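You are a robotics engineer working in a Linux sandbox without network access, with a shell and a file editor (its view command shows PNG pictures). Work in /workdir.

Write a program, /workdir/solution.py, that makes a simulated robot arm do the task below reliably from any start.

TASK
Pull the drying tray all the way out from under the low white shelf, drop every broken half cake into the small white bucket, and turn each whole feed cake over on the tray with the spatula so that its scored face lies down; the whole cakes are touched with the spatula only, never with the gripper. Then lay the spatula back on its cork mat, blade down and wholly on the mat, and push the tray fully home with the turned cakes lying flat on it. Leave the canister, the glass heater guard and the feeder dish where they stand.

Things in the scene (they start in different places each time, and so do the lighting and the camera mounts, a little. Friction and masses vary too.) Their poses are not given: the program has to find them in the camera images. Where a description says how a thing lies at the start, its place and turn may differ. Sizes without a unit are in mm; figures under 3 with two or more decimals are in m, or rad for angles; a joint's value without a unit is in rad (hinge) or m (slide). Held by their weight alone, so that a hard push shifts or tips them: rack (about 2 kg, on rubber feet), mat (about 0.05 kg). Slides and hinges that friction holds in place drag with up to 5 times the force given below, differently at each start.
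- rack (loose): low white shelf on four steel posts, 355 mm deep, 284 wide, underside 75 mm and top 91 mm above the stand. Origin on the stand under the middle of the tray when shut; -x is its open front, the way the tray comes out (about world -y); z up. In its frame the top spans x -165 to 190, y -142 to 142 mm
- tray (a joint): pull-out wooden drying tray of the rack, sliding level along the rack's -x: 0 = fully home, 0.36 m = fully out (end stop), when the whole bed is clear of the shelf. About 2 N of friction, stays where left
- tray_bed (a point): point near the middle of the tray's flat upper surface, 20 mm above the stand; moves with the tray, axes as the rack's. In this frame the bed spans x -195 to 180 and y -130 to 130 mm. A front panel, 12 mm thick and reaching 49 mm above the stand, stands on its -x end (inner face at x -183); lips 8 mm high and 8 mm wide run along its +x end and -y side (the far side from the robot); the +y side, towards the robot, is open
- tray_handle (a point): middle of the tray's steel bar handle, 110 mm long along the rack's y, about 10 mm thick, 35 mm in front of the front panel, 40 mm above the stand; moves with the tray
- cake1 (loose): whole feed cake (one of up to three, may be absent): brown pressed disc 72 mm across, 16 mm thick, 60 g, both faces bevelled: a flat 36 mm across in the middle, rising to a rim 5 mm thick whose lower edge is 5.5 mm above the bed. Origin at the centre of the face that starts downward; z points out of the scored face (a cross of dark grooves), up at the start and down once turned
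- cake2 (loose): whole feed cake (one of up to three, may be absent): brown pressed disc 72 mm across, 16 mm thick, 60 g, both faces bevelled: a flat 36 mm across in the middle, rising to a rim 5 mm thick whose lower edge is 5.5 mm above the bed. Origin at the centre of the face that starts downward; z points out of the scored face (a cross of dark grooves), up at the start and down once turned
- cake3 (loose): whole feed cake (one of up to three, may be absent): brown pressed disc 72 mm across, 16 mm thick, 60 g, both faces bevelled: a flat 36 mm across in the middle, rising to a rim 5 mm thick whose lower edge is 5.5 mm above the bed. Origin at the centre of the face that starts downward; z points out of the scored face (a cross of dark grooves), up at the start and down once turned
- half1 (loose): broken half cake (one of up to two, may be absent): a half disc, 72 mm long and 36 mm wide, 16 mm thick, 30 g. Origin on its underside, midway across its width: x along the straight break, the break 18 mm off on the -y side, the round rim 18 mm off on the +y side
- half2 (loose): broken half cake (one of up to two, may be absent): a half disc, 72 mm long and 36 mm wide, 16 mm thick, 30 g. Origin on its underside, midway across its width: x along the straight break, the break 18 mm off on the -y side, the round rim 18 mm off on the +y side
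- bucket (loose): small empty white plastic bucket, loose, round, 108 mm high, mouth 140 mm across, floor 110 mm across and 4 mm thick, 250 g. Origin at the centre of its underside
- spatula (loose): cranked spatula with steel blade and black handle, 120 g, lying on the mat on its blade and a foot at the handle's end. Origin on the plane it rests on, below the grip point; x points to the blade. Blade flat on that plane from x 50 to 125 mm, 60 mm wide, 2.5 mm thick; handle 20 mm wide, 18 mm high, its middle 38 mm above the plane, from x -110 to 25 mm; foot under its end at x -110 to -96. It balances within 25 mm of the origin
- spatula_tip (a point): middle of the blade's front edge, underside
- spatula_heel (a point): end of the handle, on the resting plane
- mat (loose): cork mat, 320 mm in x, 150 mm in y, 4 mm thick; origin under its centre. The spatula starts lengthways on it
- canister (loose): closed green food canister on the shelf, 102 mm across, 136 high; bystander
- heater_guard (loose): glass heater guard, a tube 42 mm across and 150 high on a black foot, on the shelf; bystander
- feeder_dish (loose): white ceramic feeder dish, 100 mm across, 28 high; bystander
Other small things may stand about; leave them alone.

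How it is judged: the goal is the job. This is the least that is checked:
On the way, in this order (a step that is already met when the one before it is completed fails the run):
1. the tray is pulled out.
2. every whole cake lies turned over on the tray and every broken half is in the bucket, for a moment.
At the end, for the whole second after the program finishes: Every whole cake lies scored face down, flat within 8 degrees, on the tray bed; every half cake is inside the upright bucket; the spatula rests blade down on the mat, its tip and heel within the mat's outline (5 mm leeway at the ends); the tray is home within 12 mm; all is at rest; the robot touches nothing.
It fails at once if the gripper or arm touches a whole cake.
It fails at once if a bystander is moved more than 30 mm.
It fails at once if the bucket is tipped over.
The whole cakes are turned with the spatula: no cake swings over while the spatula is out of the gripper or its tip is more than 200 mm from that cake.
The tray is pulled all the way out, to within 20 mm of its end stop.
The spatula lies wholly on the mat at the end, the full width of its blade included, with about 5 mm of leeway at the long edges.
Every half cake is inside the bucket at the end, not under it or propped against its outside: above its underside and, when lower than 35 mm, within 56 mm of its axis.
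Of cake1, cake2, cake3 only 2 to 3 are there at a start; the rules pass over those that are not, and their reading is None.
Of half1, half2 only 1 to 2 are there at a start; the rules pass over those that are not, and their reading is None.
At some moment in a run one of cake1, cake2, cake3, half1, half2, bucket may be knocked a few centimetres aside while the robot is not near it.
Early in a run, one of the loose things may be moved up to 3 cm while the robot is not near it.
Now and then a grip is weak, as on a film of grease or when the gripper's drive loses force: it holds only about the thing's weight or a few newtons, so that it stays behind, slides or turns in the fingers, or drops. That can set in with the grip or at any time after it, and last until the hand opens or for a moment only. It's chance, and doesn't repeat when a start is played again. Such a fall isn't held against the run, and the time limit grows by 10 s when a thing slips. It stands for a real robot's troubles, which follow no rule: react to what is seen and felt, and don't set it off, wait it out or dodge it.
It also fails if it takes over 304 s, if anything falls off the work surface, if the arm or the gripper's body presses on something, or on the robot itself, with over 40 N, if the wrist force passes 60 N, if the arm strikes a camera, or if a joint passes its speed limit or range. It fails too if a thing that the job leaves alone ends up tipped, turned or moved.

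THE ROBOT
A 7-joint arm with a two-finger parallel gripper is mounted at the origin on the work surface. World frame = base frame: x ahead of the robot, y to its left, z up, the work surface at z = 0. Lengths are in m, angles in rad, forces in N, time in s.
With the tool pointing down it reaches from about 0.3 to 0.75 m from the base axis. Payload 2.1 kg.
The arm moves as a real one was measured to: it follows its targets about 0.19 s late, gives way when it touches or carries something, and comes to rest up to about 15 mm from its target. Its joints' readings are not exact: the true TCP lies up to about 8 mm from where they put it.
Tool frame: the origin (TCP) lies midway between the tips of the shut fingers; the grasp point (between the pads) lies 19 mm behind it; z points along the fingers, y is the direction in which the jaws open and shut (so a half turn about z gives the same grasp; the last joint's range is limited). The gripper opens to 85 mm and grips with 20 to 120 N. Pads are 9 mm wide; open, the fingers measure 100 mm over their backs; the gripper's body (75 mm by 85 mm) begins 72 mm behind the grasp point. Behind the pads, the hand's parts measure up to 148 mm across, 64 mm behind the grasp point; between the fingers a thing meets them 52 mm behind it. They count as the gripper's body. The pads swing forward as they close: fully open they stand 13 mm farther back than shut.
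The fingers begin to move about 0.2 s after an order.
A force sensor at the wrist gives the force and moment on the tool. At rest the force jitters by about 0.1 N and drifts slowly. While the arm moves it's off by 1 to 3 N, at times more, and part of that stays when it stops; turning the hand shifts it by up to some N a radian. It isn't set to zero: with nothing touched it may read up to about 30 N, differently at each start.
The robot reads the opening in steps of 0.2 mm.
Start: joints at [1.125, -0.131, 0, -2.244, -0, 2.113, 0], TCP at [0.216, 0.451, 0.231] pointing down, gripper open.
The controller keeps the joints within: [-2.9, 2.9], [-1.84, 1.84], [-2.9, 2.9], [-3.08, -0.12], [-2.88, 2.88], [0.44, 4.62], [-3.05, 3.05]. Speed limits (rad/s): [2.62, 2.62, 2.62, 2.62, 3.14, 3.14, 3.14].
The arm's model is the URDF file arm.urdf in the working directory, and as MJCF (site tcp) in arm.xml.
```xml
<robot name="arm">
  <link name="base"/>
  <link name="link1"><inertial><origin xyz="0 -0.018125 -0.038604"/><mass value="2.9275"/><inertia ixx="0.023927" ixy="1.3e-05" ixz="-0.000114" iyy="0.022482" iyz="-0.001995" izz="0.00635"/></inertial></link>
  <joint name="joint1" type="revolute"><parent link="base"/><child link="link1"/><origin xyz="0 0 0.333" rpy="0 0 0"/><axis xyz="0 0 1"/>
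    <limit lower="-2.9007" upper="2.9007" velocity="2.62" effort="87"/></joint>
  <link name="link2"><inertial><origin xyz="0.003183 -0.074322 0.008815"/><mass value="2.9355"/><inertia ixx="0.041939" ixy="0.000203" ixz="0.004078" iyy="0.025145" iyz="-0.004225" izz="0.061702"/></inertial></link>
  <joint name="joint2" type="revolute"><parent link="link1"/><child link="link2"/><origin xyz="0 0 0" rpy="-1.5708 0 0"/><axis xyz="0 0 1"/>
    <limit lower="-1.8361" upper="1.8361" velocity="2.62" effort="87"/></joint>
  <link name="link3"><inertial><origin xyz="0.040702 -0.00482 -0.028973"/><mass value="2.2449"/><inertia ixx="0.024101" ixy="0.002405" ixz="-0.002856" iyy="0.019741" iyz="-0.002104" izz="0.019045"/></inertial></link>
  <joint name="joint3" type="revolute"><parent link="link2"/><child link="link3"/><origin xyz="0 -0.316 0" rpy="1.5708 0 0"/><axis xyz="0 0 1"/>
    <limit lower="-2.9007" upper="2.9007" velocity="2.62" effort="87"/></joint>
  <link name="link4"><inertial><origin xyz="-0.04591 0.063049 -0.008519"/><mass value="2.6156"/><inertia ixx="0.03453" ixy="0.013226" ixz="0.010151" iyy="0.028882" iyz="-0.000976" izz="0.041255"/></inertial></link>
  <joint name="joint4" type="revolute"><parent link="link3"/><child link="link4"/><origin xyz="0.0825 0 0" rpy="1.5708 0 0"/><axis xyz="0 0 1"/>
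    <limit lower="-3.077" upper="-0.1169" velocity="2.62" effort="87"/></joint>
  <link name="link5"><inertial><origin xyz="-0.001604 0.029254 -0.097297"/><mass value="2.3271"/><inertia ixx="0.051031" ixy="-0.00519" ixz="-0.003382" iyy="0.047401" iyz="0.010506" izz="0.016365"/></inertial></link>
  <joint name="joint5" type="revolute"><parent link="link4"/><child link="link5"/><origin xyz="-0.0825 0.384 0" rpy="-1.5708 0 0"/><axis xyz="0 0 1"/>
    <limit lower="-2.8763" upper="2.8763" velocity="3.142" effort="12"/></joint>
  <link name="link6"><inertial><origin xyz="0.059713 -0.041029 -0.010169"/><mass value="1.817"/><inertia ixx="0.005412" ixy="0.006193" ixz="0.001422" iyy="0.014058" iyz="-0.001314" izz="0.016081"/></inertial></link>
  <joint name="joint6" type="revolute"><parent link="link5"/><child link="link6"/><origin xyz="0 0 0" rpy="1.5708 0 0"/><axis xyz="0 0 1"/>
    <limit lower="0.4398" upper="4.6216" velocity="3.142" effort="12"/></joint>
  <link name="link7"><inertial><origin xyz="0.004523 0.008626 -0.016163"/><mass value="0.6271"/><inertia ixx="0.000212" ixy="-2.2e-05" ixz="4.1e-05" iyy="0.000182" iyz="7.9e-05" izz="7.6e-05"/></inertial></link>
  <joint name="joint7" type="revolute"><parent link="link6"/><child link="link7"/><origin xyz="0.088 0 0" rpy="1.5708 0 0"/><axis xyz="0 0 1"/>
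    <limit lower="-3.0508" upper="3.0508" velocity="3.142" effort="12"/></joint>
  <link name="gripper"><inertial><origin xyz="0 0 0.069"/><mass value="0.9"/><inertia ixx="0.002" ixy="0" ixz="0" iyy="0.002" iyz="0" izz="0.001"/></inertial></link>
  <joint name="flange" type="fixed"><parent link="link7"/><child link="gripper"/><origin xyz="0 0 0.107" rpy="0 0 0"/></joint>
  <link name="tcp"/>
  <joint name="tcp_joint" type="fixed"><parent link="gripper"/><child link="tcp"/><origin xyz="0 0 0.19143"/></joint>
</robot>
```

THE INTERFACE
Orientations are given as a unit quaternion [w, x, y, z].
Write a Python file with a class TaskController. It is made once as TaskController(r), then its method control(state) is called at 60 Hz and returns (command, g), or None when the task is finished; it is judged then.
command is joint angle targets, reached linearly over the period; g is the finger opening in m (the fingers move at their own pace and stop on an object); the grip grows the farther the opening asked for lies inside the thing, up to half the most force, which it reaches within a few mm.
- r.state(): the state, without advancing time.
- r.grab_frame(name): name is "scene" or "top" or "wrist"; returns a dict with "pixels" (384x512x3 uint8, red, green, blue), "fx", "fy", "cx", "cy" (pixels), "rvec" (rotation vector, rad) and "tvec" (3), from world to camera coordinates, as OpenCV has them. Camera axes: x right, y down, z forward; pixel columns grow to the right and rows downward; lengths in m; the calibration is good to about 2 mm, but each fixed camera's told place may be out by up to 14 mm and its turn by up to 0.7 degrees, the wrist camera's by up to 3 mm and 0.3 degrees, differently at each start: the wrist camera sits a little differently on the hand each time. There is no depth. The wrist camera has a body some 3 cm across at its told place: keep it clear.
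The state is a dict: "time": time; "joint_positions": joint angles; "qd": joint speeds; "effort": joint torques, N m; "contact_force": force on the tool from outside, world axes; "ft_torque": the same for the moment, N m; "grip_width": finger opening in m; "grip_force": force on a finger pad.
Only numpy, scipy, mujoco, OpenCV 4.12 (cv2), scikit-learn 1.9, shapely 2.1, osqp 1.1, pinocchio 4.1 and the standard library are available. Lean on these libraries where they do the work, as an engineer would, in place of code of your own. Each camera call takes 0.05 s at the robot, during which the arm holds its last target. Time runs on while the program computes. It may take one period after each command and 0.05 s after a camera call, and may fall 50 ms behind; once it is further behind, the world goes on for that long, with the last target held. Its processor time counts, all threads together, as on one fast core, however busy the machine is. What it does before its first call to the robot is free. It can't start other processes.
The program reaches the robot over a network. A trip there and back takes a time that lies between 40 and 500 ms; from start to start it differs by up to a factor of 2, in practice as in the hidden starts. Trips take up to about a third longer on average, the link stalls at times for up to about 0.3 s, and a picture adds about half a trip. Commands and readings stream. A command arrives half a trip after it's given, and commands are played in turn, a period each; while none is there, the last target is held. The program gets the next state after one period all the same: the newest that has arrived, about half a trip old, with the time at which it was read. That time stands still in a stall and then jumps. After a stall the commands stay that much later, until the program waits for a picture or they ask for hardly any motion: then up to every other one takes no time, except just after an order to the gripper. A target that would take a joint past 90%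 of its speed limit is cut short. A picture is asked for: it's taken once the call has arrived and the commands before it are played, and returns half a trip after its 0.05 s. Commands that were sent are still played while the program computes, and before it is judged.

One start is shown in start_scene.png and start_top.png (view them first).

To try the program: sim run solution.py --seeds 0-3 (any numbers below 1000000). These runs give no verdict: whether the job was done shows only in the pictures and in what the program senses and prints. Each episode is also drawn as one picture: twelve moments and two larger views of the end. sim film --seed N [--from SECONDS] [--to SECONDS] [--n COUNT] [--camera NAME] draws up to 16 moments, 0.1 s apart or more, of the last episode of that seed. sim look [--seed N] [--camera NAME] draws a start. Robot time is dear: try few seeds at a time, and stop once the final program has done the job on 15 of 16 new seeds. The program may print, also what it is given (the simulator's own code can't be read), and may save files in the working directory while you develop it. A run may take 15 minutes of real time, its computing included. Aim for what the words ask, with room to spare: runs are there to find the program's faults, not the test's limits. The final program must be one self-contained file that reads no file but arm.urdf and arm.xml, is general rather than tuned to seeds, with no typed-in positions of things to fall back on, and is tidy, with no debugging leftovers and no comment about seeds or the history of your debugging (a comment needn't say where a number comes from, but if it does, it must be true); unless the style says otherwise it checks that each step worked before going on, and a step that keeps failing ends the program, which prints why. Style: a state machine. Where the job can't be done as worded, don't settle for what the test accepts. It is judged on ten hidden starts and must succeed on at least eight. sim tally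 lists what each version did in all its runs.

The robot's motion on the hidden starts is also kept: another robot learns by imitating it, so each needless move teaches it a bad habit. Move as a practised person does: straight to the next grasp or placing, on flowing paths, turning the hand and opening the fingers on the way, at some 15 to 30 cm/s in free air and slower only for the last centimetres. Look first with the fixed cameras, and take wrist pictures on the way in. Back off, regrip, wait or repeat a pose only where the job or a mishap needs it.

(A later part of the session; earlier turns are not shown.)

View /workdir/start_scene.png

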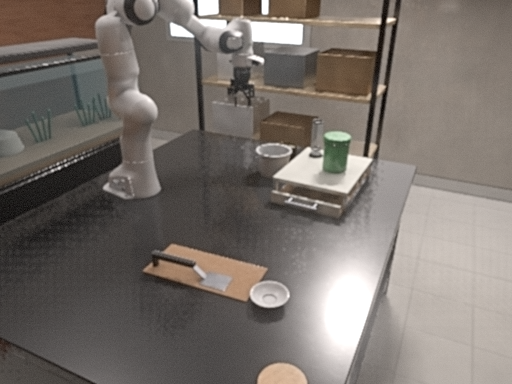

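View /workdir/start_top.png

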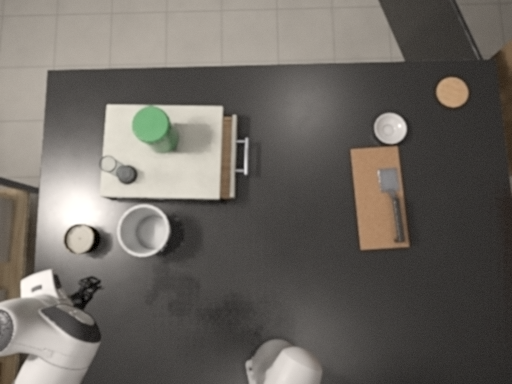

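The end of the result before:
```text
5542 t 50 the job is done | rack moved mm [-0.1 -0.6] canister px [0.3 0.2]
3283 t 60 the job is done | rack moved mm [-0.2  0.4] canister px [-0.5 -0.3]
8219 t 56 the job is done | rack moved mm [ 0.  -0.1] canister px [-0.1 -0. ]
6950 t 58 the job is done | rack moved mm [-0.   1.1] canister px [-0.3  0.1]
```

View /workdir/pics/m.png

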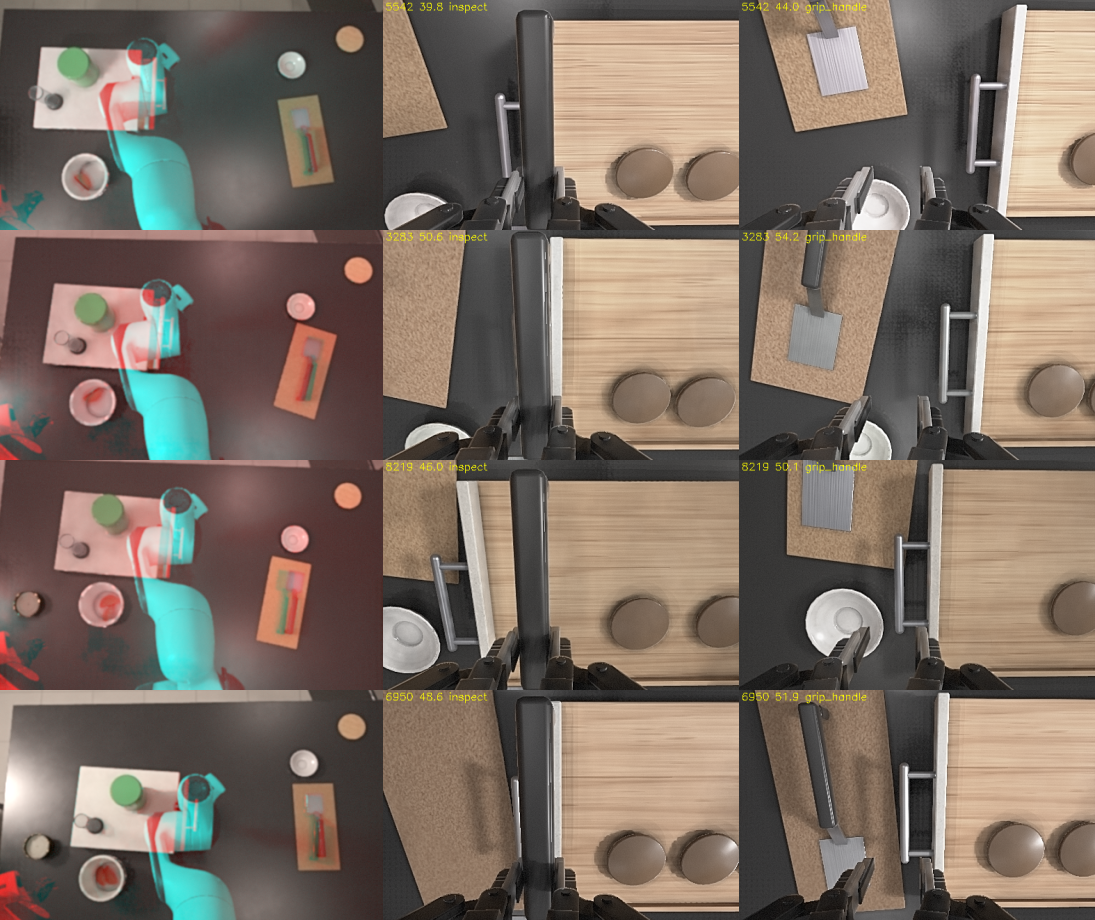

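```bash
cd /workdir; python - <<'E'
import sys; sys.path.insert(0,'dev')
from ed import *
rep('    def supervise(','    # ------------------------------------------------------------ helpers','''    def supervise(self, steps):
        """Run one state, breaking it off if the grip fails."""
        while True:
            recovery = self.feel_grip()
            if recovery:
                return recovery
            try:
                yield next(steps)
            except StopIteration as end:
                return end.value

    def feel_grip(self):
        """The state to enter if what the fingers hold is lost or has gone slack, else None."""
        if not self.on_loss:
            return None
        time, width, force = (self.state[key] for key in ("time", "grip_width", "grip_force"))
        if width < 0.003:
            recovery = self.on_loss
            self.let_go(HANDLE_OPENING)
            self.failed("the grip was lost", allowed=6)
            return recovery
        if force > 0.5:
            self.last_held = self.measured()
        if force > FIRM_GRIP or width > 0.024:
            self.last_firm = time
        if self.on_slack and time > self.last_firm + 0.1:
            recovery, self.on_slack = self.on_slack, None
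            self.log("the grip has gone slack")
            return recovery
        return None

''')
sub("""        self.last_held = None  # hand pose at which it was last felt
""","""        self.on_slack = None  # the same, if the fingers' force fails
        self.last_held = None  # hand pose at which the thing was last felt
        self.last_firm = 0.0
""")
sub("self.on_loss, self.last_held = on_loss, pose","self.on_loss, self.last_held, self.last_firm = on_loss, pose, self.state[\"time\"] + 0.3")
sub("self.on_loss, self.opening = None, opening","self.on_loss, self.on_slack, self.opening = None, None, opening")
sub("SPATULA_WEIGHT = 1.2\n","SPATULA_WEIGHT, FIRM_GRIP = 1.2, 20\n")
sub("""        self.motion.push[2] = SPATULA_WEIGHT
        yield from self.motion.rise(0.07)
        return self.inspect
""","""        self.motion.push[2] = SPATULA_WEIGHT
        self.on_slack = self.slack_spatula
        yield from self.motion.rise(0.07)
        return self.inspect

    def holds_spatula_well(self, view):
        self.slip = see_slip(view, self.measured())
        if self.slip is None and self.state["grip_force"] > FIRM_GRIP:
            return True
        self.failed("the spatula is not firm in the fingers", allowed=4)
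        self.after_spatula = self.pick_spatula
        return False

    def slack_spatula(self):
        self.forget_target()
        goal = self.motion.goal
        yield from self.motion.arrive(np.r_[goal[:2], max(goal[2], 0.11 + 0.15 * goal[4]), goal[3:]], 0.15)
        if not self.holds_spatula_well(self.look("wrist")):
            return self.lay_spatula
        self.on_slack = self.slack_spatula
        return self.inspect

    def forget_target(self):
        if self.target is not None:
            self.target.turned = None
        self.lane = None
""")
sub("""        for cake in self.cakes:
            if cake is self.target:
                cake.turned = None
""","        self.forget_target()\n")
rep('        pose = self.measured()\n        self.slip','        bed = self.see_bed(view, 1e-4)','''        if not self.holds_spatula_well(view):
            return self.lay_spatula
        view.hide([HANDLE * [1, 1.15, 1], BLADE], shifted(self.measured(), -GRIP_POINT))
''')
sub("""        self.spatula = plan_spatula_place(""","""        self.on_slack = None
        self.spatula = plan_spatula_place(""")
rep("        x = BAR_X\n","        view = self.look(\"wrist\")\n        tray = see_tray_front","""        x, y = BAR_X, 0
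        if self.closing and self.out > TRAVEL - 0.03:
            spatula = local(self.tray, self.spatula[:3])
            x, y = min(x, spatula[0] + 0.09), np.clip(spatula[1] - 0.06, 0, 0.05)
        yield from self.motion.arrive(self.over_tray(x, y, 0.17 + 0.03 * self.failures["the handle was not seen"]))
""")
save()
E
cat > dev/f1.py <<'E'
VERBOSE=True
def FAULT(s,out):
    t,n,c=s._tag,s._n,s._cnt
    if t=='pull_tray' and c[t]==1 and 50<n<110: return out[0],.06
    if t=='drop_half' and c[t]==1 and 75<n<110: return out[0],.05
    if t=='inspect' and c[t]==1 and 50<n<75: return out[0],.03
    return out
E
cat > dev/f2.py <<'E'
VERBOSE=True
def FAULT(s,out):
    t,n,c=s._tag,s._n,s._cnt
    if t=='drop_half' and c[t]==1 and 35<n<70: return out[0],.05
    if t=='flip' and c[t]==1 and 20<n<45: return out[0],.026
    return out
E
sh dev/build.sh dev/f1.py; cp dev/run.py dev/runf1.py; sh dev/build.sh dev/f2.py; cp dev/run.py dev/runf2.py; sim run dev/runf1.py --seeds 12,13 > f1.txt; sim run dev/runf2.py --seeds 14,15 > f2.txt; cat f1.txt f2.txt | cut -c1-150; rm f1.txt f2.txt
```

```text
seed 12: ran (79.8 s, 1.69 s of it while the program computed)
  peaks (forces smoothed over 0.04 s; joint_speed as a share of its limit): {'wrist_N': 11.23, 'joint_speed': 0.42}
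  printed:
       0.0 s  locate
       0.2 s  grip_handle
       4.5 s  pull_tray
       7.9 s  survey
       9.5 s  3 whole cakes, 2 halves
       9.5 s  pick_half
      11.2 s  drop_half
      14.1 s  the grip was lost
      14.1 s  lost_half
      14.1 s  survey
      16.3 s  3 whole cakes, 1 halves
      16.3 s  pick_half
      18.0 s  drop_half
      22.4 s  pick_spatula
      27.6 s  inspect
      29.4 s  the grip has gone slack
      29.4 s  slack_spatula
      30.0 s  the spatula is not firm in the fingers
      30.0 s  lay_spatula
      30.0 s  the grip was lost
      30.0 s  lost_spatula
      30.2 s  seek_spatula
      31.6 s  pick_spatula
      35.2 s  inspect
      36.6 s  cakes: scored, scored, scored
      36.6 s  flip
      40.2 s  inspect
      41.5 s  cakes: turned, scored, scored
      41.5 s  flip
      44.9 s  inspect
      46.4 s  cakes: turned, turned, scored
      46.4 s  a half is left on the tray
      46.4 s  lay_spatula
      48.7 s  survey
      51.0 s  3 whole cakes, 0 halves
      51.0 s  pick_spatula
      55.3 s  inspect
      56.9 s  cakes: turned, turned, scored
      56.9 s  a half is left on the tray
      56.9 s  lay_spatula
      59.2 s  survey
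      61.4 s  3 whole cakes, 0 halves
      61.4 s  pick_spatula
      65.8 s  inspect
      67.3 s  cakes: turned, turned, scored
      67.3 s  a half is left on the tray
      67.3 s  lay_spatula
      69.6 s  survey
      72.0 s  3 whole cakes, 0 halves
      72.0 s  pick_spatula
      76.2 s  inspect
      77.9 s  cakes: turned, turned, scored
      77.9 s  a half is left on the tray
      77.9 s  giving up: a half is left on the tray (4 times)
    saved data/r_06074737_4825.pkl
seed 13: ran (4.09 s, 0.55 s of it while the program computed)
  peaks (forces smoothed over 0.04 s; joint_speed as a share of its limit): {'wrist_N': 0.07, 'joint_speed': 0.0}
  printed:
       0.0 s  locate
       0.2 s  not seen from above: rack
       0.7 s  locate
       0.9 s  not seen from above: rack
       1.4 s  locate
       1.6 s  not seen from above: rack
       2.1 s  locate
       2.3 s  not seen from above: rack
       2.3 s  giving up: not seen from above: rack (4 times)
    saved data/r_06074544_7061.pkl
seed 12 drawn, picture: /workdir/pics/film_26_12.png
seed 13 drawn, picture: /workdir/pics/film_26_13.png
2 run
seed 14: ran (37.21 s, 1.3 s of it while the program computed)
  peaks (forces smoothed over 0.04 s; joint_speed as a share of its limit): {'wrist_N': 9.92, 'joint_speed': 0.38}
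  printed:
       0.0 s  locate
       0.2 s  grip_handle
       4.5 s  pull_tray
       7.7 s  survey
       9.3 s  2 whole cakes, 1 halves
       9.3 s  pick_half
      11.0 s  drop_half
      12.8 s  the grip was lost
      12.8 s  lost_half
      12.9 s  survey
      15.0 s  2 whole cakes, 1 halves
      15.0 s  pick_half
      17.5 s  drop_half
      22.0 s  pick_spatula
      27.2 s  inspect
      29.3 s  cakes: scored, scored
      29.3 s  flip
      30.6 s  the grip has gone slack
      30.6 s  slack_spatula
      30.6 s  the grip was lost
      30.6 s  lost_spatula
      30.8 s  seek_spatula
      32.3 s  the spatula was not seen
      32.3 s  seek_spatula
      33.4 s  the spatula was not seen
      33.4 s  seek_spatula
      34.5 s  the spatula was not seen
      34.5 s  seek_spatula
      35.5 s  the spatula was not seen
      35.5 s  giving up: the spatula was not seen (4 times)
    saved data/r_06074829_6905.pkl
seed 15: ran (4.53 s, 0.6 s of it while the program computed)
  peaks (forces smoothed over 0.04 s; joint_speed as a share of its limit): {'wrist_N': 0.06, 'joint_speed': 0.0}
  printed:
       0.0 s  locate
       0.2 s  not seen from above: rack
       0.8 s  locate
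       1.1 s  not seen from above: rack
       1.5 s  locate
       1.9 s  not seen from above: rack
       2.3 s  locate
       2.7 s  not seen from above: rack
       2.7 s  giving up: not seen from above: rack (4 times)
    saved data/r_06074748_6935.pkl
seed 14 drawn, picture: /workdir/pics/film_28_14.png
seed 15 drawn, picture: /workdir/pics/film_28_15.png
2 run
```

```bash
cd /workdir; python dev/show.py 7061:[0] 6935:[0] "4825:[4,5,6,8,9,10,11,14]" "6905:[4,9,10]"; python - <<'E'
import sys; sys.path.insert(0,'dev')
from replay import *
for k in ('4825','6905'): print([(i,f['tag']) for i,f in enumerate(load(k)[1])])
E
```

View /workdir/pics/m.png

```text
[(0, 'locate'), (1, 'grip_handle'), (2, 'pull_tray'), (3, 'survey'), (4, 'drop_half'), (5, 'survey'), (6, 'drop_half'), (7, 'drop_half'), (8, 'pick_spatula'), (9, 'slack_spatula'), (10, 'seek_spatula'), (11, 'pick_spatula'), (12, 'inspect'), (13, 'inspect'), (14, 'inspect'), (15, 'survey'), (16, 'pick_spatula'), (17, 'inspect'), (18, 'survey'), (19, 'pick_spatula'), (20, 'inspect'), (21, 'survey'), (22, 'pick_spatula'), (23, 'inspect'), (24, 'end')]
[(0, 'locate'), (1, 'grip_handle'), (2, 'pull_tray'), (3, 'survey'), (4, 'survey'), (5, 'drop_half'), (6, 'drop_half'), (7, 'pick_spatula'), (8, 'inspect'), (9, 'seek_spatula'), (10, 'seek_spatula'), (11, 'seek_spatula'), (12, 'seek_spatula'), (13, 'end')]
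```

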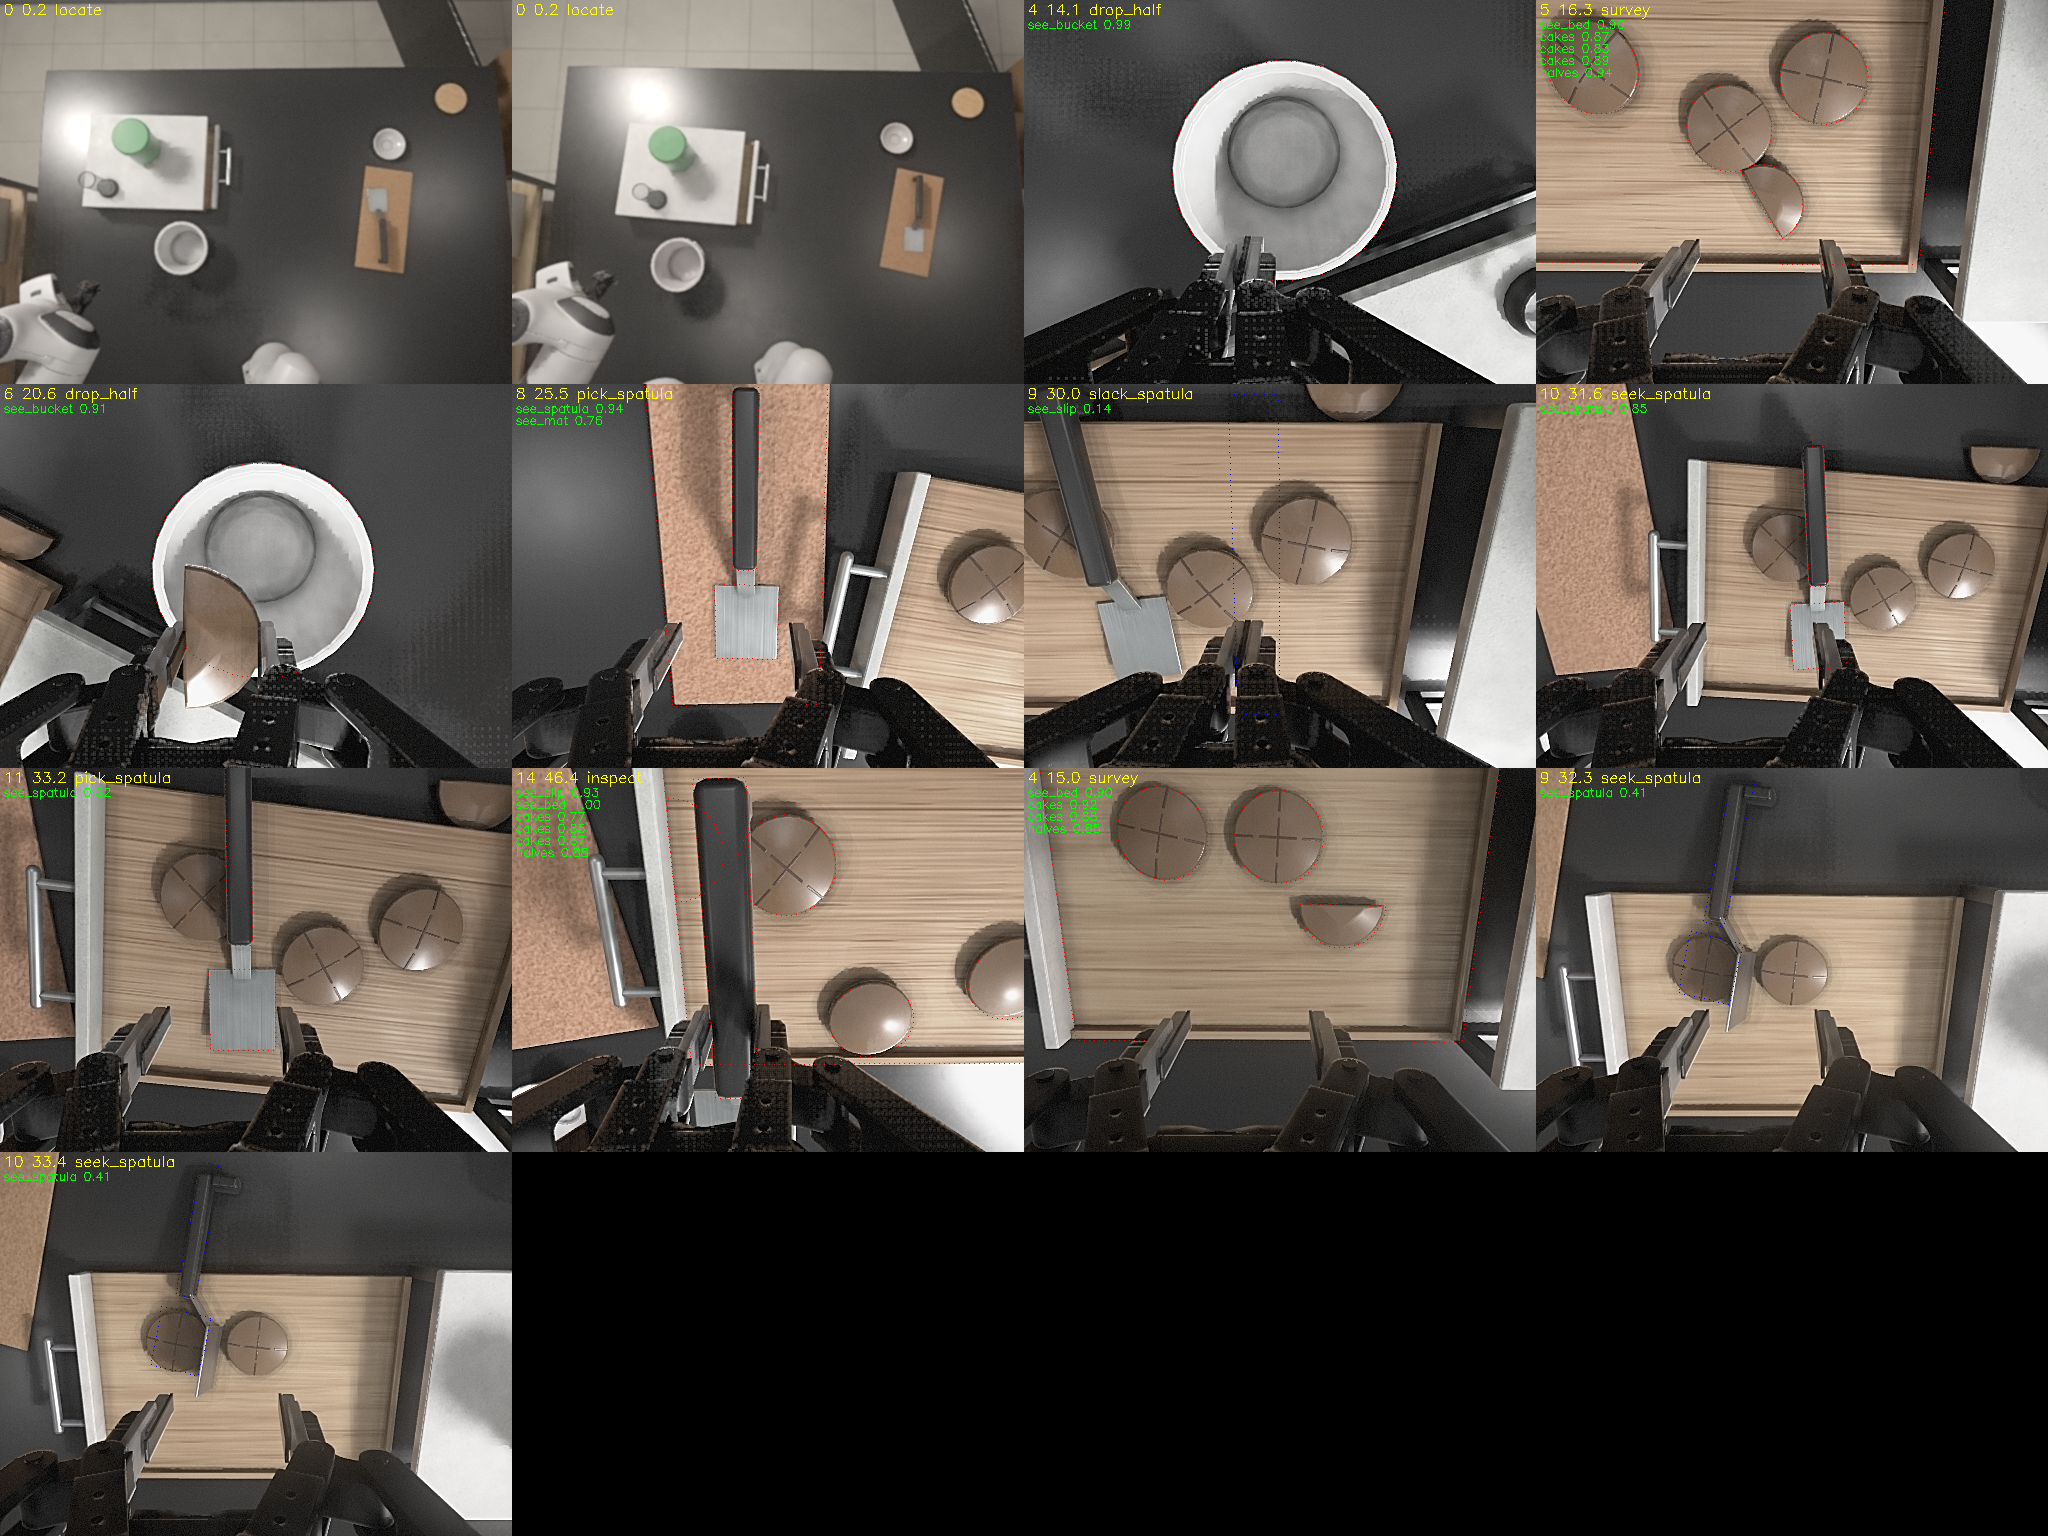

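```bash
cd /workdir; python - <<'E'
import sys; sys.path.insert(0,'dev')
from ed import *
# --- roll as a sixth pose value
rep('def attitude(','def place(','''def attitude(yaw, pitch=0.0, roll=0.0):
    cy, sy, cp, sp, cr, sr = np.cos(yaw), np.sin(yaw), np.cos(pitch), np.sin(pitch), np.cos(roll), np.sin(roll)
    return np.array([[cy * cp, cy * sp * sr - sy * cr, cy * sp * cr + sy * sr],
                     [sy * cp, sy * sp * sr + cy * cr, sy * sp * cr - cy * sr],
                     [-sp, cp * sr, cp * cr]])


''')
sub("A pose is (x, y, z, yaw) or (x, y, z, yaw, pitch); a positive pitch dips the x axis.","A pose is (x, y, z, yaw), optionally followed by pitch and roll; a positive pitch dips the x axis.")
sub("seek_half, seek_spatula and draw_back put mishaps right. The top camera gives rough places, and a\nwrist picture on the way in gives each place in the arm's own coordinates. A cake is turned by\nsliding the blade's tip under its near rim and swinging it over its far rim.",
    "The other states put mishaps right. The top camera gives rough places, and a wrist picture on the way\nin gives each place in the arm's own coordinates. A cake is turned by sliding the blade's tip under\nits near rim and swinging it over its far rim.")
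sub("return np.r_[p, np.arctan2(-r[0, 1], r[1, 1]), np.arctan2(-r[2, 0], r[2, 2])]","return np.r_[p, np.arctan2(r[1, 0], r[0, 0]), -np.arcsin(r[2, 0]), np.arctan2(r[2, 1], r[2, 2])]")
sub("pose + [0, 0, height, 0, 0])","raised(pose, height))")
sub("self.goal + [0, 0, height, 0, 0], 0.2)","raised(self.goal, height), 0.2)")
sub("pose + [0, 0, 0.085, 0, 0])","raised(pose, 0.085))")
sub("def wrap(",'''def raised(pose, height):
    return np.r_[pose[:3] + height * UP, pose[3:]]


def wrap(''')
sub("def hand(position, yaw, pitch=0.0):","def hand(position, yaw, pitch=0.0, roll=0.0):")
sub("np.arctan2(position[1], position[0])), pitch]","np.arctan2(position[1], position[0])), pitch, roll]")
sub("SPATULA = [HANDLE, BLADE]\n","FOOT = box((-0.110, -0.096), (-0.0095, 0.0095), (0.0, 0.029))\nSPATULA = [HANDLE, BLADE]\n")
# --- rack
rep('def find_rack','def find_mat','''def find_rack(view):
    """Rack pose from above: the best white rectangle of the shelf's size anywhere within the arm's reach."""
    _, pose = view.search(view.whiteness, [SHELF], np.r_[WORKSPACE[0], np.pi / 2], WORKSPACE[1][::-1],
                          np.arange(-15, 16, 5), 0.5, 5)
    pose, share = view.fit(view.whiteness, [SHELF], pose, [0.02, 0.02, 1e-4, 0.1], 0.1, (7, 4, 3))
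    return pose if share > 0.45 else None


''')
sub("np.array([0.4, 0, 0, 0]), (0.4, 0.7), [0], 0.6, 2)","np.r_[WORKSPACE[0], 0], WORKSPACE[1], [0], 0.6, 2)")
sub("BED_AREA = np","WORKSPACE = (0.4, 0, 0), (0.4, 0.7)  # middle and half-size of what the arm can reach\nBED_AREA = np")
# --- halves
sub("if share > 0.65 and (beside_cake or self.darkness(other_side)[index] < 0.6):","in_sight = self.view.share_seen(place(pose, HALF)) > 0.7\n            if share > 0.65 and in_sight and (beside_cake or self.darkness(other_side)[index] < 0.6):")
rep('def plan_half_grasp','def plan_spatula_place','''def finger_tips(pose, opening, width):
    """The level ground that the finger tips sweep as they shut on a thing of the given width."""
    reach = np.linspace(width / 2, opening / 2 + 0.009, 6)
    return place(pose[:4], box((-0.006, 0.006), np.r_[reach, -reach], [0]))


def plan_half_grasp(half, cakes, tray):
    """Hand pose and finger opening for a half, clear of the whole cakes and of the tray's edges, or None."""
    across = [(x, 0, opening, 0.036, 0.001) for opening in (0.056, 0.046) for x in (0, -0.007, 0.007, -0.014, 0.014)]
    lengthways = [(0, np.pi / 2, 0.078, 0.064, -0.004)]  # wide open, the pads stand farther back
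    on_bed = inset(local(tray, half[:3]), BED_AREA) > 0
    for from_cakes, from_edges in ((0.010, 0.002), (0.004, 0.002), (0.004, -np.inf)):
        for x, angle, opening, width, z in across + lengthways:
            pose = hand(place(half, [x, 0, z]), wrap(half[3] + angle, tray[3] - np.pi / 2, np.pi))
            tips = finger_tips(pose, opening, width)
            room = inset(local(tray, tips), BED_AREA) if on_bed else -inset(local(tray, tips), TRAY_AREA)
            if gap(tips, [c.position for c in cakes], CAKE_RADIUS) > from_cakes and room.min() > from_edges:
                return pose, opening
    return None


def plan_spatula_grasp(spatula, cakes, floor):
    """Hand pose for the spatula's handle that keeps the fingers off the whole cakes, or None.

    Also returns how far behind the usual grip point it lies.
    """
    for lift, back in itertools.product((0, 0.004, 0.008), (0, 0.015, -0.015, 0.03, 0.045, 0.06)):
        axis = np.r_[place(spatula, GRIP_AXIS - [back, 0, 0]), spatula[3], np.clip(spatula[4], -0.3, 0.3)]
        pose = hand(place(axis, GRIP_POINT - GRIP_AXIS + lift * UP), *axis[3:])
        pose[2] = max(pose[2], floor + 0.002)
        below = [c.position for c in cakes if pose[2] < c.position[2] + 0.022]
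        if gap(finger_tips(pose, SPATULA_OPENING, 0.018), below, CAKE_RADIUS) > 0.005:
            return pose, back
    return None


''')
sub("SHELF_AREA = np","TRAY_AREA = np.array([(-0.195, -0.130), (0.180, 0.130)])\nSHELF_AREA = np")
sub("HANDLE_OPENING, HALF_OPENING, SPATULA_OPENING = 0.032, 0.056, 0.050\n","")
sub("FLIP_PITCH = 0.22\n","HANDLE_OPENING, HALF_OPENING, SPATULA_OPENING = 0.032, 0.056, 0.044\nFLIP_PITCH = 0.22\n")
sub("self.let_go(SPATULA_OPENING - 0.01)","self.let_go(SPATULA_OPENING)")
sub("plan_half_grasp(self.halves[0], self.cakes, self.ahead)","plan_half_grasp(self.halves[0], self.cakes, self.tray)")
sub("        self.fallen_halves = 0\n        self.bucket_fill = 0.0\n","        self.drop_point = None  # where a half fell that has not been found again\n        self.bucket_fill = 0.0\n")
rep("        first = not self.cakes\n","    def pick_half","""        bed = self.see_bed(view, 0.001)
        expected = len(self.halves) + (self.drop_point is not None) or int(not self.bucket_fill)
        halves = bed.halves(self.cakes)
        if len(halves) < expected:
            shapes = (half_shaped(patch, patch[0, 2]) for patch in bed.patches(self.cakes))
            halves += [pose for pose in shapes if pose is not None and gap([pose], halves, 0.03) > 0]
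        self.log(f"on the bed: {len(self.cakes)} whole, {len(halves)} broken")
        if len(self.cakes) < 2 or len(halves) < expected:
            self.failed("not all pieces are in sight", allowed=4)
            if self.drop_point is not None:
                return self.seek_half
            if len(self.cakes) < 2 or not extra or not (halves or self.bucket_fill):
                return self.survey
        self.halves = sorted(halves, key=lambda half: np.linalg.norm(half[:2] - self.motion.goal[:2]))
        self.drop_point = None
        return self.pick_half if self.halves else self.pick_spatula

""")
sub("0.18 + 0.04 * extra))","0.18 + 0.03 * extra))")
sub("        self.fallen_halves = 0\n","        self.drop_point = None\n")
sub("        self.fallen_halves = 1\n","        self.drop_point = self.last_held[:3] if self.last_held is not None else None\n")
sub("""        yield from self.motion.go(np.r_[self.motion.goal[:2], max(self.motion.goal[2], 0.15), self.motion.goal[3:]])
        spot = local(self.tray, self.last_held[:3])
""","""        yield from self.motion.rise(max(0.1 - self.motion.goal[2], 0))
        if self.drop_point is None:
            return self.survey
        spot = local(self.tray, self.drop_point)
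""")
sub("hand(np.r_[self.last_held[:2], height], self.ahead))","hand(np.r_[self.drop_point[:2], height], self.ahead))")
sub("gap([self.last_held], [self.bucket], 0.04)","gap([self.drop_point], [self.bucket], 0.04)")
sub("""                self.halves.insert(0, half)
""","""                self.halves.insert(0, half)
                self.drop_point = None
""")
sub("self.on_loss, self.last_held, self.last_firm = on_loss, pose, self.state","self.on_loss, self.last_held, self.last_firm = on_loss, None, self.state")
sub("        self.follow_handle(self.last_held)\n","        if self.last_held is not None:\n            self.follow_handle(self.last_held)\n")
sub("""        if bed.halves(self.cakes):
""","""        if not self.failures["a half is left on the tray"] and bed.halves(self.cakes):
""")
# --- spatula
rep('def see_spatula(','def see_slip','''def see_spatula(view, guess, reach=0.065):
    """Pose of the spatula standing level near `guess`, or None."""
    _, pose = view.search(view.colour, SPATULA, guess[:4], reach, np.arange(-9, 10, 3), 0.4, 4)
    pose, share = view.fit(view.colour, SPATULA, pose, [0.01, 0.01, 0.002, 0.05], 0.15, (7, 4, 3))
    return np.r_[pose, 0, 0] if share > 0.6 else None


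def see_fallen_spatula(view, spot, reach, turns):
    """Pose of the spatula lying any way up near `spot`, a pose on the surface under its grip point; or None."""
    best, best_share = None, 0.55
    for roll, height in ((0, 0.038), (1.35, 0.014), (-1.35, 0.014), (np.pi, 0.010)):
        solids = [solid - GRIP_AXIS for solid in (SPATULA + [FOOT] if abs(roll) == 1.35 else SPATULA)]
        _, pose = view.search(view.colour, solids, np.r_[raised(spot[:4], height), 0, roll], reach, turns, 0.4, 4)
        pose, share = view.fit(view.colour, solids, pose, [0.01, 0.01, 0.01, 0.05, 0.08, 0.1], 0.15, (9, 6, 4, 3))
        if share > best_share:
            best, best_share = shifted(pose, -GRIP_AXIS), share
    return best


''')
rep('    def pick_spatula(','    def holds_spatula_well','''    def pick_spatula(self):
        self.opening = SPATULA_OPENING
        yield from self.motion.arrive(hand(place(self.spatula[:4], [0.025, 0, 0.165]), self.spatula[3]))
        view = self.look("wrist")
        spatula = see_spatula(view, self.spatula)
        if spatula is None:
            self.failed("the spatula was not seen", allowed=4)
            return self.seek_spatula
        self.spatula = spatula
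        if not self.mat_checked:
            view.hide(SPATULA, spatula)
            mat = see_mat(view, np.r_[self.mat[:2], spatula[2] - MAT_HEIGHT, self.mat[3]])
            if mat is None:
                self.failed("the mat was not seen")
                return self.pick_spatula
            self.mat, self.mat_checked = mat, True
        yield from self.lift_spatula(hand(place(spatula, GRIP_POINT), spatula[3]))
        self.on_slack = self.slack_spatula
        return self.inspect

    def lift_spatula(self, pose):
        yield from self.grasp(pose, 0.04, 0.018, self.lost_spatula)
        self.motion.push[2] = SPATULA_WEIGHT
        yield from self.motion.rise(0.07)

''')
rep('    def lost_spatula(','    def lay_spatula','''    def lost_spatula(self):
        if self.last_held is not None:
            self.spatula = self.last_held
        self.forget_target()
        yield from self.motion.rise(0.03)
        return self.seek_spatula

    def spot_under(self, pose):
        return np.r_[pose[:2], self.surface_under(pose[:3]), pose[3]]

    def seek_spatula(self):
        """Look widely round the place where the spatula was last known to be."""
        self.opening = SPATULA_OPENING
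        height = 0.25 + 0.04 * self.failures["the spatula was not seen"]
        yield from self.motion.arrive(hand(np.r_[self.spatula[:2], height], self.spatula[3]))
        spatula = see_fallen_spatula(self.look("wrist"), self.spot_under(self.spatula), 0.10, np.arange(-60, 61, 5))
        if spatula is None:
            self.failed("the spatula was not seen", allowed=4)
            return self.seek_spatula
        self.spatula = spatula
        level = abs(spatula[4]) < 0.04 and abs(spatula[5]) < 0.15
        on_mat = inset(local(self.mat, spatula[:3]), MAT_AREA) > 0.02
        return self.pick_spatula if level and on_mat else self.retrieve_spatula

    def retrieve_spatula(self):
        """Pick the spatula up from where it fell, to bring it back to the mat."""
        spot = self.spot_under(np.r_[place(self.spatula, GRIP_AXIS), self.spatula[3]])
        yield from self.motion.arrive(hand(place(spot, [0.02, 0, 0.175]), spot[3]))
        view = self.look("wrist")
        spatula = see_fallen_spatula(view, spot, 0.02, [-4, 0, 4])
        if spatula is None:
            self.failed("the spatula was not seen", allowed=4)
            return self.seek_spatula
        self.spatula = spatula
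        view.hide(SPATULA, spatula)
        self.see_bed(view, 1e-4)
        grasp = plan_spatula_grasp(spatula, self.cakes, spot[2])
        if grasp is None:
            raise GiveUp("the spatula cannot be gripped without touching a whole cake")
        pose, back = grasp
        yield from self.lift_spatula(pose)
        yield from self.motion.rise(0.03)
        self.slip, self.after_spatula = (back, 0), self.pick_spatula
        return self.lay_spatula if abs(spatula[5]) < np.pi / 4 else self.right_spatula

    def right_spatula(self):
        """Roll a spatula that was gripped on its side most of the way upright, and let it down beside the tray."""
        self.failed("the spatula lay toppled")
        side = np.sign(self.spatula[5])
        spot = local(self.tray, self.mat[:3])
        spot = np.r_[place(self.tray, [min(spot[0], BAR_X - 0.17), spot[1], MAT_HEIGHT]), self.ahead]
        yaw = self.ahead if side > 0 else self.ahead + np.pi + 0.35
        pose = hand(spot[:3] + 0.056 * UP, yaw, 0, -1.08 * side)
        yield from self.motion.go(hand(spot[:3] + 0.15 * UP, yaw))
        yield from self.gently(self.motion.lower(pose, 0.04), 9)
        yield from wait(0.35)
        self.let_go(SPATULA_OPENING)
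        self.slip, self.spatula = None, np.r_[spot[:3], yaw]
        yield from wait(0.5)
        yield from self.motion.go(np.r_[place(spot, [0, 0.035, 0.060]), pose[3:]], 0.06)
        yield from self.motion.rise(0.06)
        return self.seek_spatula

''')
sub("see_spatula(view, self.spatula, 0.04, np.arange(-9, 10, 3))","see_spatula(view, self.spatula, 0.04)")
sub("""            self.closing = False
            return self.pick_spatula""","""            self.closing = False
            return self.seek_spatula""")
sub("return shifted(np.r_[place(hand, GRIP_AXIS - GRIP_POINT), hand[3], hand[4] + pitch], [slide, 0, 0])","return shifted(np.r_[place(hand, GRIP_AXIS - GRIP_POINT), hand[3], hand[4] + pitch], [slide, 0, 0])")
sub("""        goal = self.motion.goal
        yield from self.motion.arrive(np.r_[goal[:2], max(goal[2], 0.11 + 0.15 * goal[4]), goal[3:]], 0.15)""","""        goal = self.motion.goal
        yield from self.motion.arrive(raised(goal, max(0.11 + 0.15 * goal[4] - goal[2], 0)), 0.15)""")
sub("        self.goal = self.arm.pose(self.q)\n","        self.goal = self.arm.pose(self.q)\n")
save()
E
cat > dev/t6.py <<'E'
import sys,time; sys.path.insert(0,'dev')
from replay import *
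import solution
sh=[]; _f=View.fit
def spy(s,*a,**k):
    r=_f(s,*a,**k); sh.append(round(r[1],2)); return r
View.fit=spy
seen=set()
for fn in sorted(glob.glob('data/r_*')+glob.glob('data/p0*')+glob.glob('data/p[23]*')):
    D=pickle.load(open(fn,'rb')); f=D['top'] if isinstance(D,dict) else D[1][0]
    if f['tvec'][2] in seen: continue
    seen.add(f['tvec'][2]); v=View(f); t=time.process_time(); sh.clear(); r=find_rack(v); m=find_mat(v); print(fn[-8:],r,sh,m,find_spatula(v,m),find_bucket(v),round(time.process_time()-t,2))
ims=[]
for k,ii in (('6905',(9,10,11)),('4825',(10,11))):
  for i in ii:
    f=load(k)[1][i]; v,h=wview(f); sh.clear(); t=time.process_time(); p=see_fallen_spatula(v,f['mem']['spatula'][:4]*[1,1,0,1]+[0,0,.024 if k=='4825' else .004,0],.1,np.arange(-60,61,5)); print(p,sh,time.process_time()-t)
    f['fits']=[('x',SPATULA+[FOOT],p,p,1)] if p is not None else []; ims.append(draw(f))
cv2.imwrite('pics/m.png',tile(ims))
for pos in ((.45,-.52),(.5,-.42),(.42,-.38),(.52,-.5)):
  for side in (1,-1):
   for ah in (-.12,.12):
    yaw=ah if side>0 else ah+np.pi+.35
    M=Motion([1.125,-.131,0,-2.244,0,2.113,0]); mx=0
    for g in (hand([.5,-.1,.15],0),hand([*pos,.15],yaw),hand([*pos,.065],yaw,0,-1.08*side)):
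        for _ in M.arrive(g): M.step(); mx=max(mx,abs(M.speed).max())
    print(pos,side,M.q,wrap(A.pose(M.q)-g),round(mx,2))
E
OMP_NUM_THREADS=1 python dev/t6.py
```

View /workdir/pics/m.png

```text
9068.pkl [0.551 0.26  0.    1.584] [1.0] [ 0.443 -0.45   0.    -0.165] [ 0.445 -0.44   0.004 -0.112] [0.311 0.311 0.    0.   ] 0.26
9116.pkl [0.56  0.275 0.    1.499] [0.77] [ 0.479 -0.372  0.    -0.069] [ 0.504 -0.374  0.004  3.177] [0.317 0.318 0.    0.   ] 0.22
9172.pkl [0.54  0.326 0.    1.482] [0.99] [ 0.48  -0.399  0.    -0.095] [ 0.482 -0.384  0.004 -0.043] [0.295 0.347 0.    0.   ] 0.25
9264.pkl [0.63  0.378 0.    1.639] [0.91] [ 0.461 -0.249  0.    -0.279] [ 0.456 -0.248  0.004 -0.279] [0.369 0.251 0.    0.   ] 0.22
1924.pkl [ 0.619  0.354 -0.     1.489] [1.0] [ 0.494 -0.323  0.     0.003] [ 0.513 -0.303  0.004  3.04 ] [0.293 0.301 0.    0.   ] 0.22
2343.pkl [ 0.574  0.399 -0.     1.527] [0.94] [ 0.451 -0.304  0.    -0.167] [ 0.439 -0.312  0.004 -0.115] [0.3  0.33 0.   0.  ] 0.22
5542.pkl [0.607 0.358 0.    1.558] [0.99] [ 0.446 -0.412  0.     0.143] [ 0.43  -0.399  0.004  0.143] [0.306 0.357 0.    0.   ] 0.25
5564.pkl [0.58  0.421 0.    1.609] [0.84] [ 0.473 -0.325  0.    -0.252] [ 0.454 -0.299  0.004 -0.356] [0.312 0.341 0.    0.   ] 0.23
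6147.pkl [0.544 0.31  0.    1.609] [1.0] [ 0.455 -0.355  0.    -0.101] [ 0.433 -0.378  0.004  3.145] [0.299 0.302 0.    0.   ] 0.25
3283.pkl [0.57  0.346 0.    1.532] [1.0] [ 0.452 -0.379  0.    -0.3  ] [ 0.448 -0.393  0.004 -0.247] [0.307 0.354 0.    0.   ] 0.25
8219.pkl [0.633 0.29  0.    1.506] [1.0] [ 0.414 -0.334  0.    -0.193] [ 0.401 -0.327  0.004 -0.141] [0.387 0.316 0.    0.   ] 0.22
6950.pkl [0.49  0.251 0.    1.499] [1.0] [ 0.437 -0.425  0.     0.004] [ 0.422 -0.41   0.004 -0.049] [0.254 0.336 0.    0.   ] 0.22
7061.pkl [0.628 0.376 0.    1.529] [0.8] [ 0.454 -0.343  0.    -0.159] [ 0.426 -0.329  0.004  0.05 ] [0.368 0.279 0.    0.   ] 0.25
4825.pkl [0.527 0.364 0.    1.514] [1.0] [ 0.449 -0.307  0.     0.118] [ 0.43  -0.309  0.004  0.118] [0.269 0.337 0.    0.   ] 0.23
6935.pkl [0.566 0.317 0.    1.501] [0.86] [ 0.441 -0.386  0.    -0.206] [ 0.47  -0.397  0.004  3.04 ] [0.299 0.323 0.    0.   ] 0.2
6905.pkl [0.593 0.355 0.    1.635] [0.84] [ 0.43  -0.31   0.    -0.219] [ 0.433 -0.296  0.004 -0.324] [0.293 0.352 0.    0.   ] 0.25
[ 0.489 -0.092  0.05  -0.105 -0.16   3.118] [0.61, 0.62, 0.47, 0.68] 1.2160957940000001
[ 0.491 -0.093  0.048 -0.113 -0.132  3.113] [0.69, 0.53, 0.47, 0.69] 0.9275280529999996
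[ 0.499 -0.098 -0.003 -0.139  0.025 -0.135] [0.69, 0.54, 0.38, 0.61] 0.7353110660000004
[ 0.466 -0.077  0.011  0.074 -0.166 -0.012] [0.86, 0.61, 0.66, 0.77] 1.283801626999999
[ 0.466 -0.077  0.017  0.08  -0.146 -0.006] [0.81, 0.64, 0.51, 0.72] 2.4396439979999993
(0.45, -0.52) 1 [-0.591  0.578 -0.    -2.013 -1.69   2.228  0.941] [ 0.  0.  0. -0.  0.  0.] 2.9
(0.45, -0.52) 1 [-0.668  0.507  0.    -2.128 -2.043  2.368  1.059] [-0. -0.  0. -0.  0.  0.] 4.25
(0.45, -0.52) -1 [-0.499  0.829 -0.006 -2.087  0.948  4.076  1.367] [ 0.  0.  0. -0.  0.  0.] 10.71
(0.45, -0.52) -1 [-0.661  0.772 -0.001 -2.267  0.465  4.13   1.52 ] [ 0.  0.  0. -0.  0. -0.] 12.99
(0.5, -0.42) 1 [-0.372  0.574 -0.    -2.021 -1.504  2.114  0.942] [ 0.  0.  0. -0.  0.  0.] 2.43
(0.5, -0.42) 1 [-0.436  0.486 -0.    -2.171 -1.823  2.257  1.034] [ 0.  0.  0. -0.  0.  0.] 3.37
(0.5, -0.42) -1 [-0.102  0.852 -0.16  -2.049  1.274  4.021  1.346] [ 0. -0.  0. -0.  0.  0.] 10.16
(0.5, -0.42) -1 [-0.376  0.767 -0.002 -2.285  0.759  4.155  1.502] [ 0.  0.  0. -0.  0.  0.] 15.5
(0.42, -0.38) 1 [-0.354  0.406  0.    -2.313 -1.563  2.11   1.087] [-0. -0. -0.  0.  0.  0.] 2.74
(0.42, -0.38) 1 [-0.421  0.325  0.    -2.45  -1.896  2.218  1.175] [-0. -0.  0.  0.  0.  0.] 3.81
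(0.42, -0.38) -1 [-0.228  0.739 -0.003 -2.39   1.116  4.214  1.559] [ 0.  0.  0. -0.  0.  0.] 24.82
(0.42, -0.38) -1 [-0.388  0.705 -0.001 -2.574  0.671  4.328  1.668] [ 0.  0.  0. -0.  0. -0.] 43.25
(0.52, -0.5) 1 [-0.491  0.683 -0.001 -1.832 -1.55   2.177  0.843] [ 0.  0.  0. -0.  0.  0.] 2.47
(0.52, -0.5) 1 [-0.562  0.597 -0.    -1.976 -1.875  2.341  0.949] [ 0.  0.  0. -0.  0.  0.] 3.54
(0.52, -0.5) -1 [-0.249  0.928 -0.157 -1.844  1.23   3.941  1.222] [ 0. -0.  0. -0.  0.  0.] 7.93
(0.52, -0.5) -1 [-0.512  0.829 -0.003 -2.094  0.671  4.043  1.419] [-0.  0.  0. -0.  0.  0.] 11.07
```

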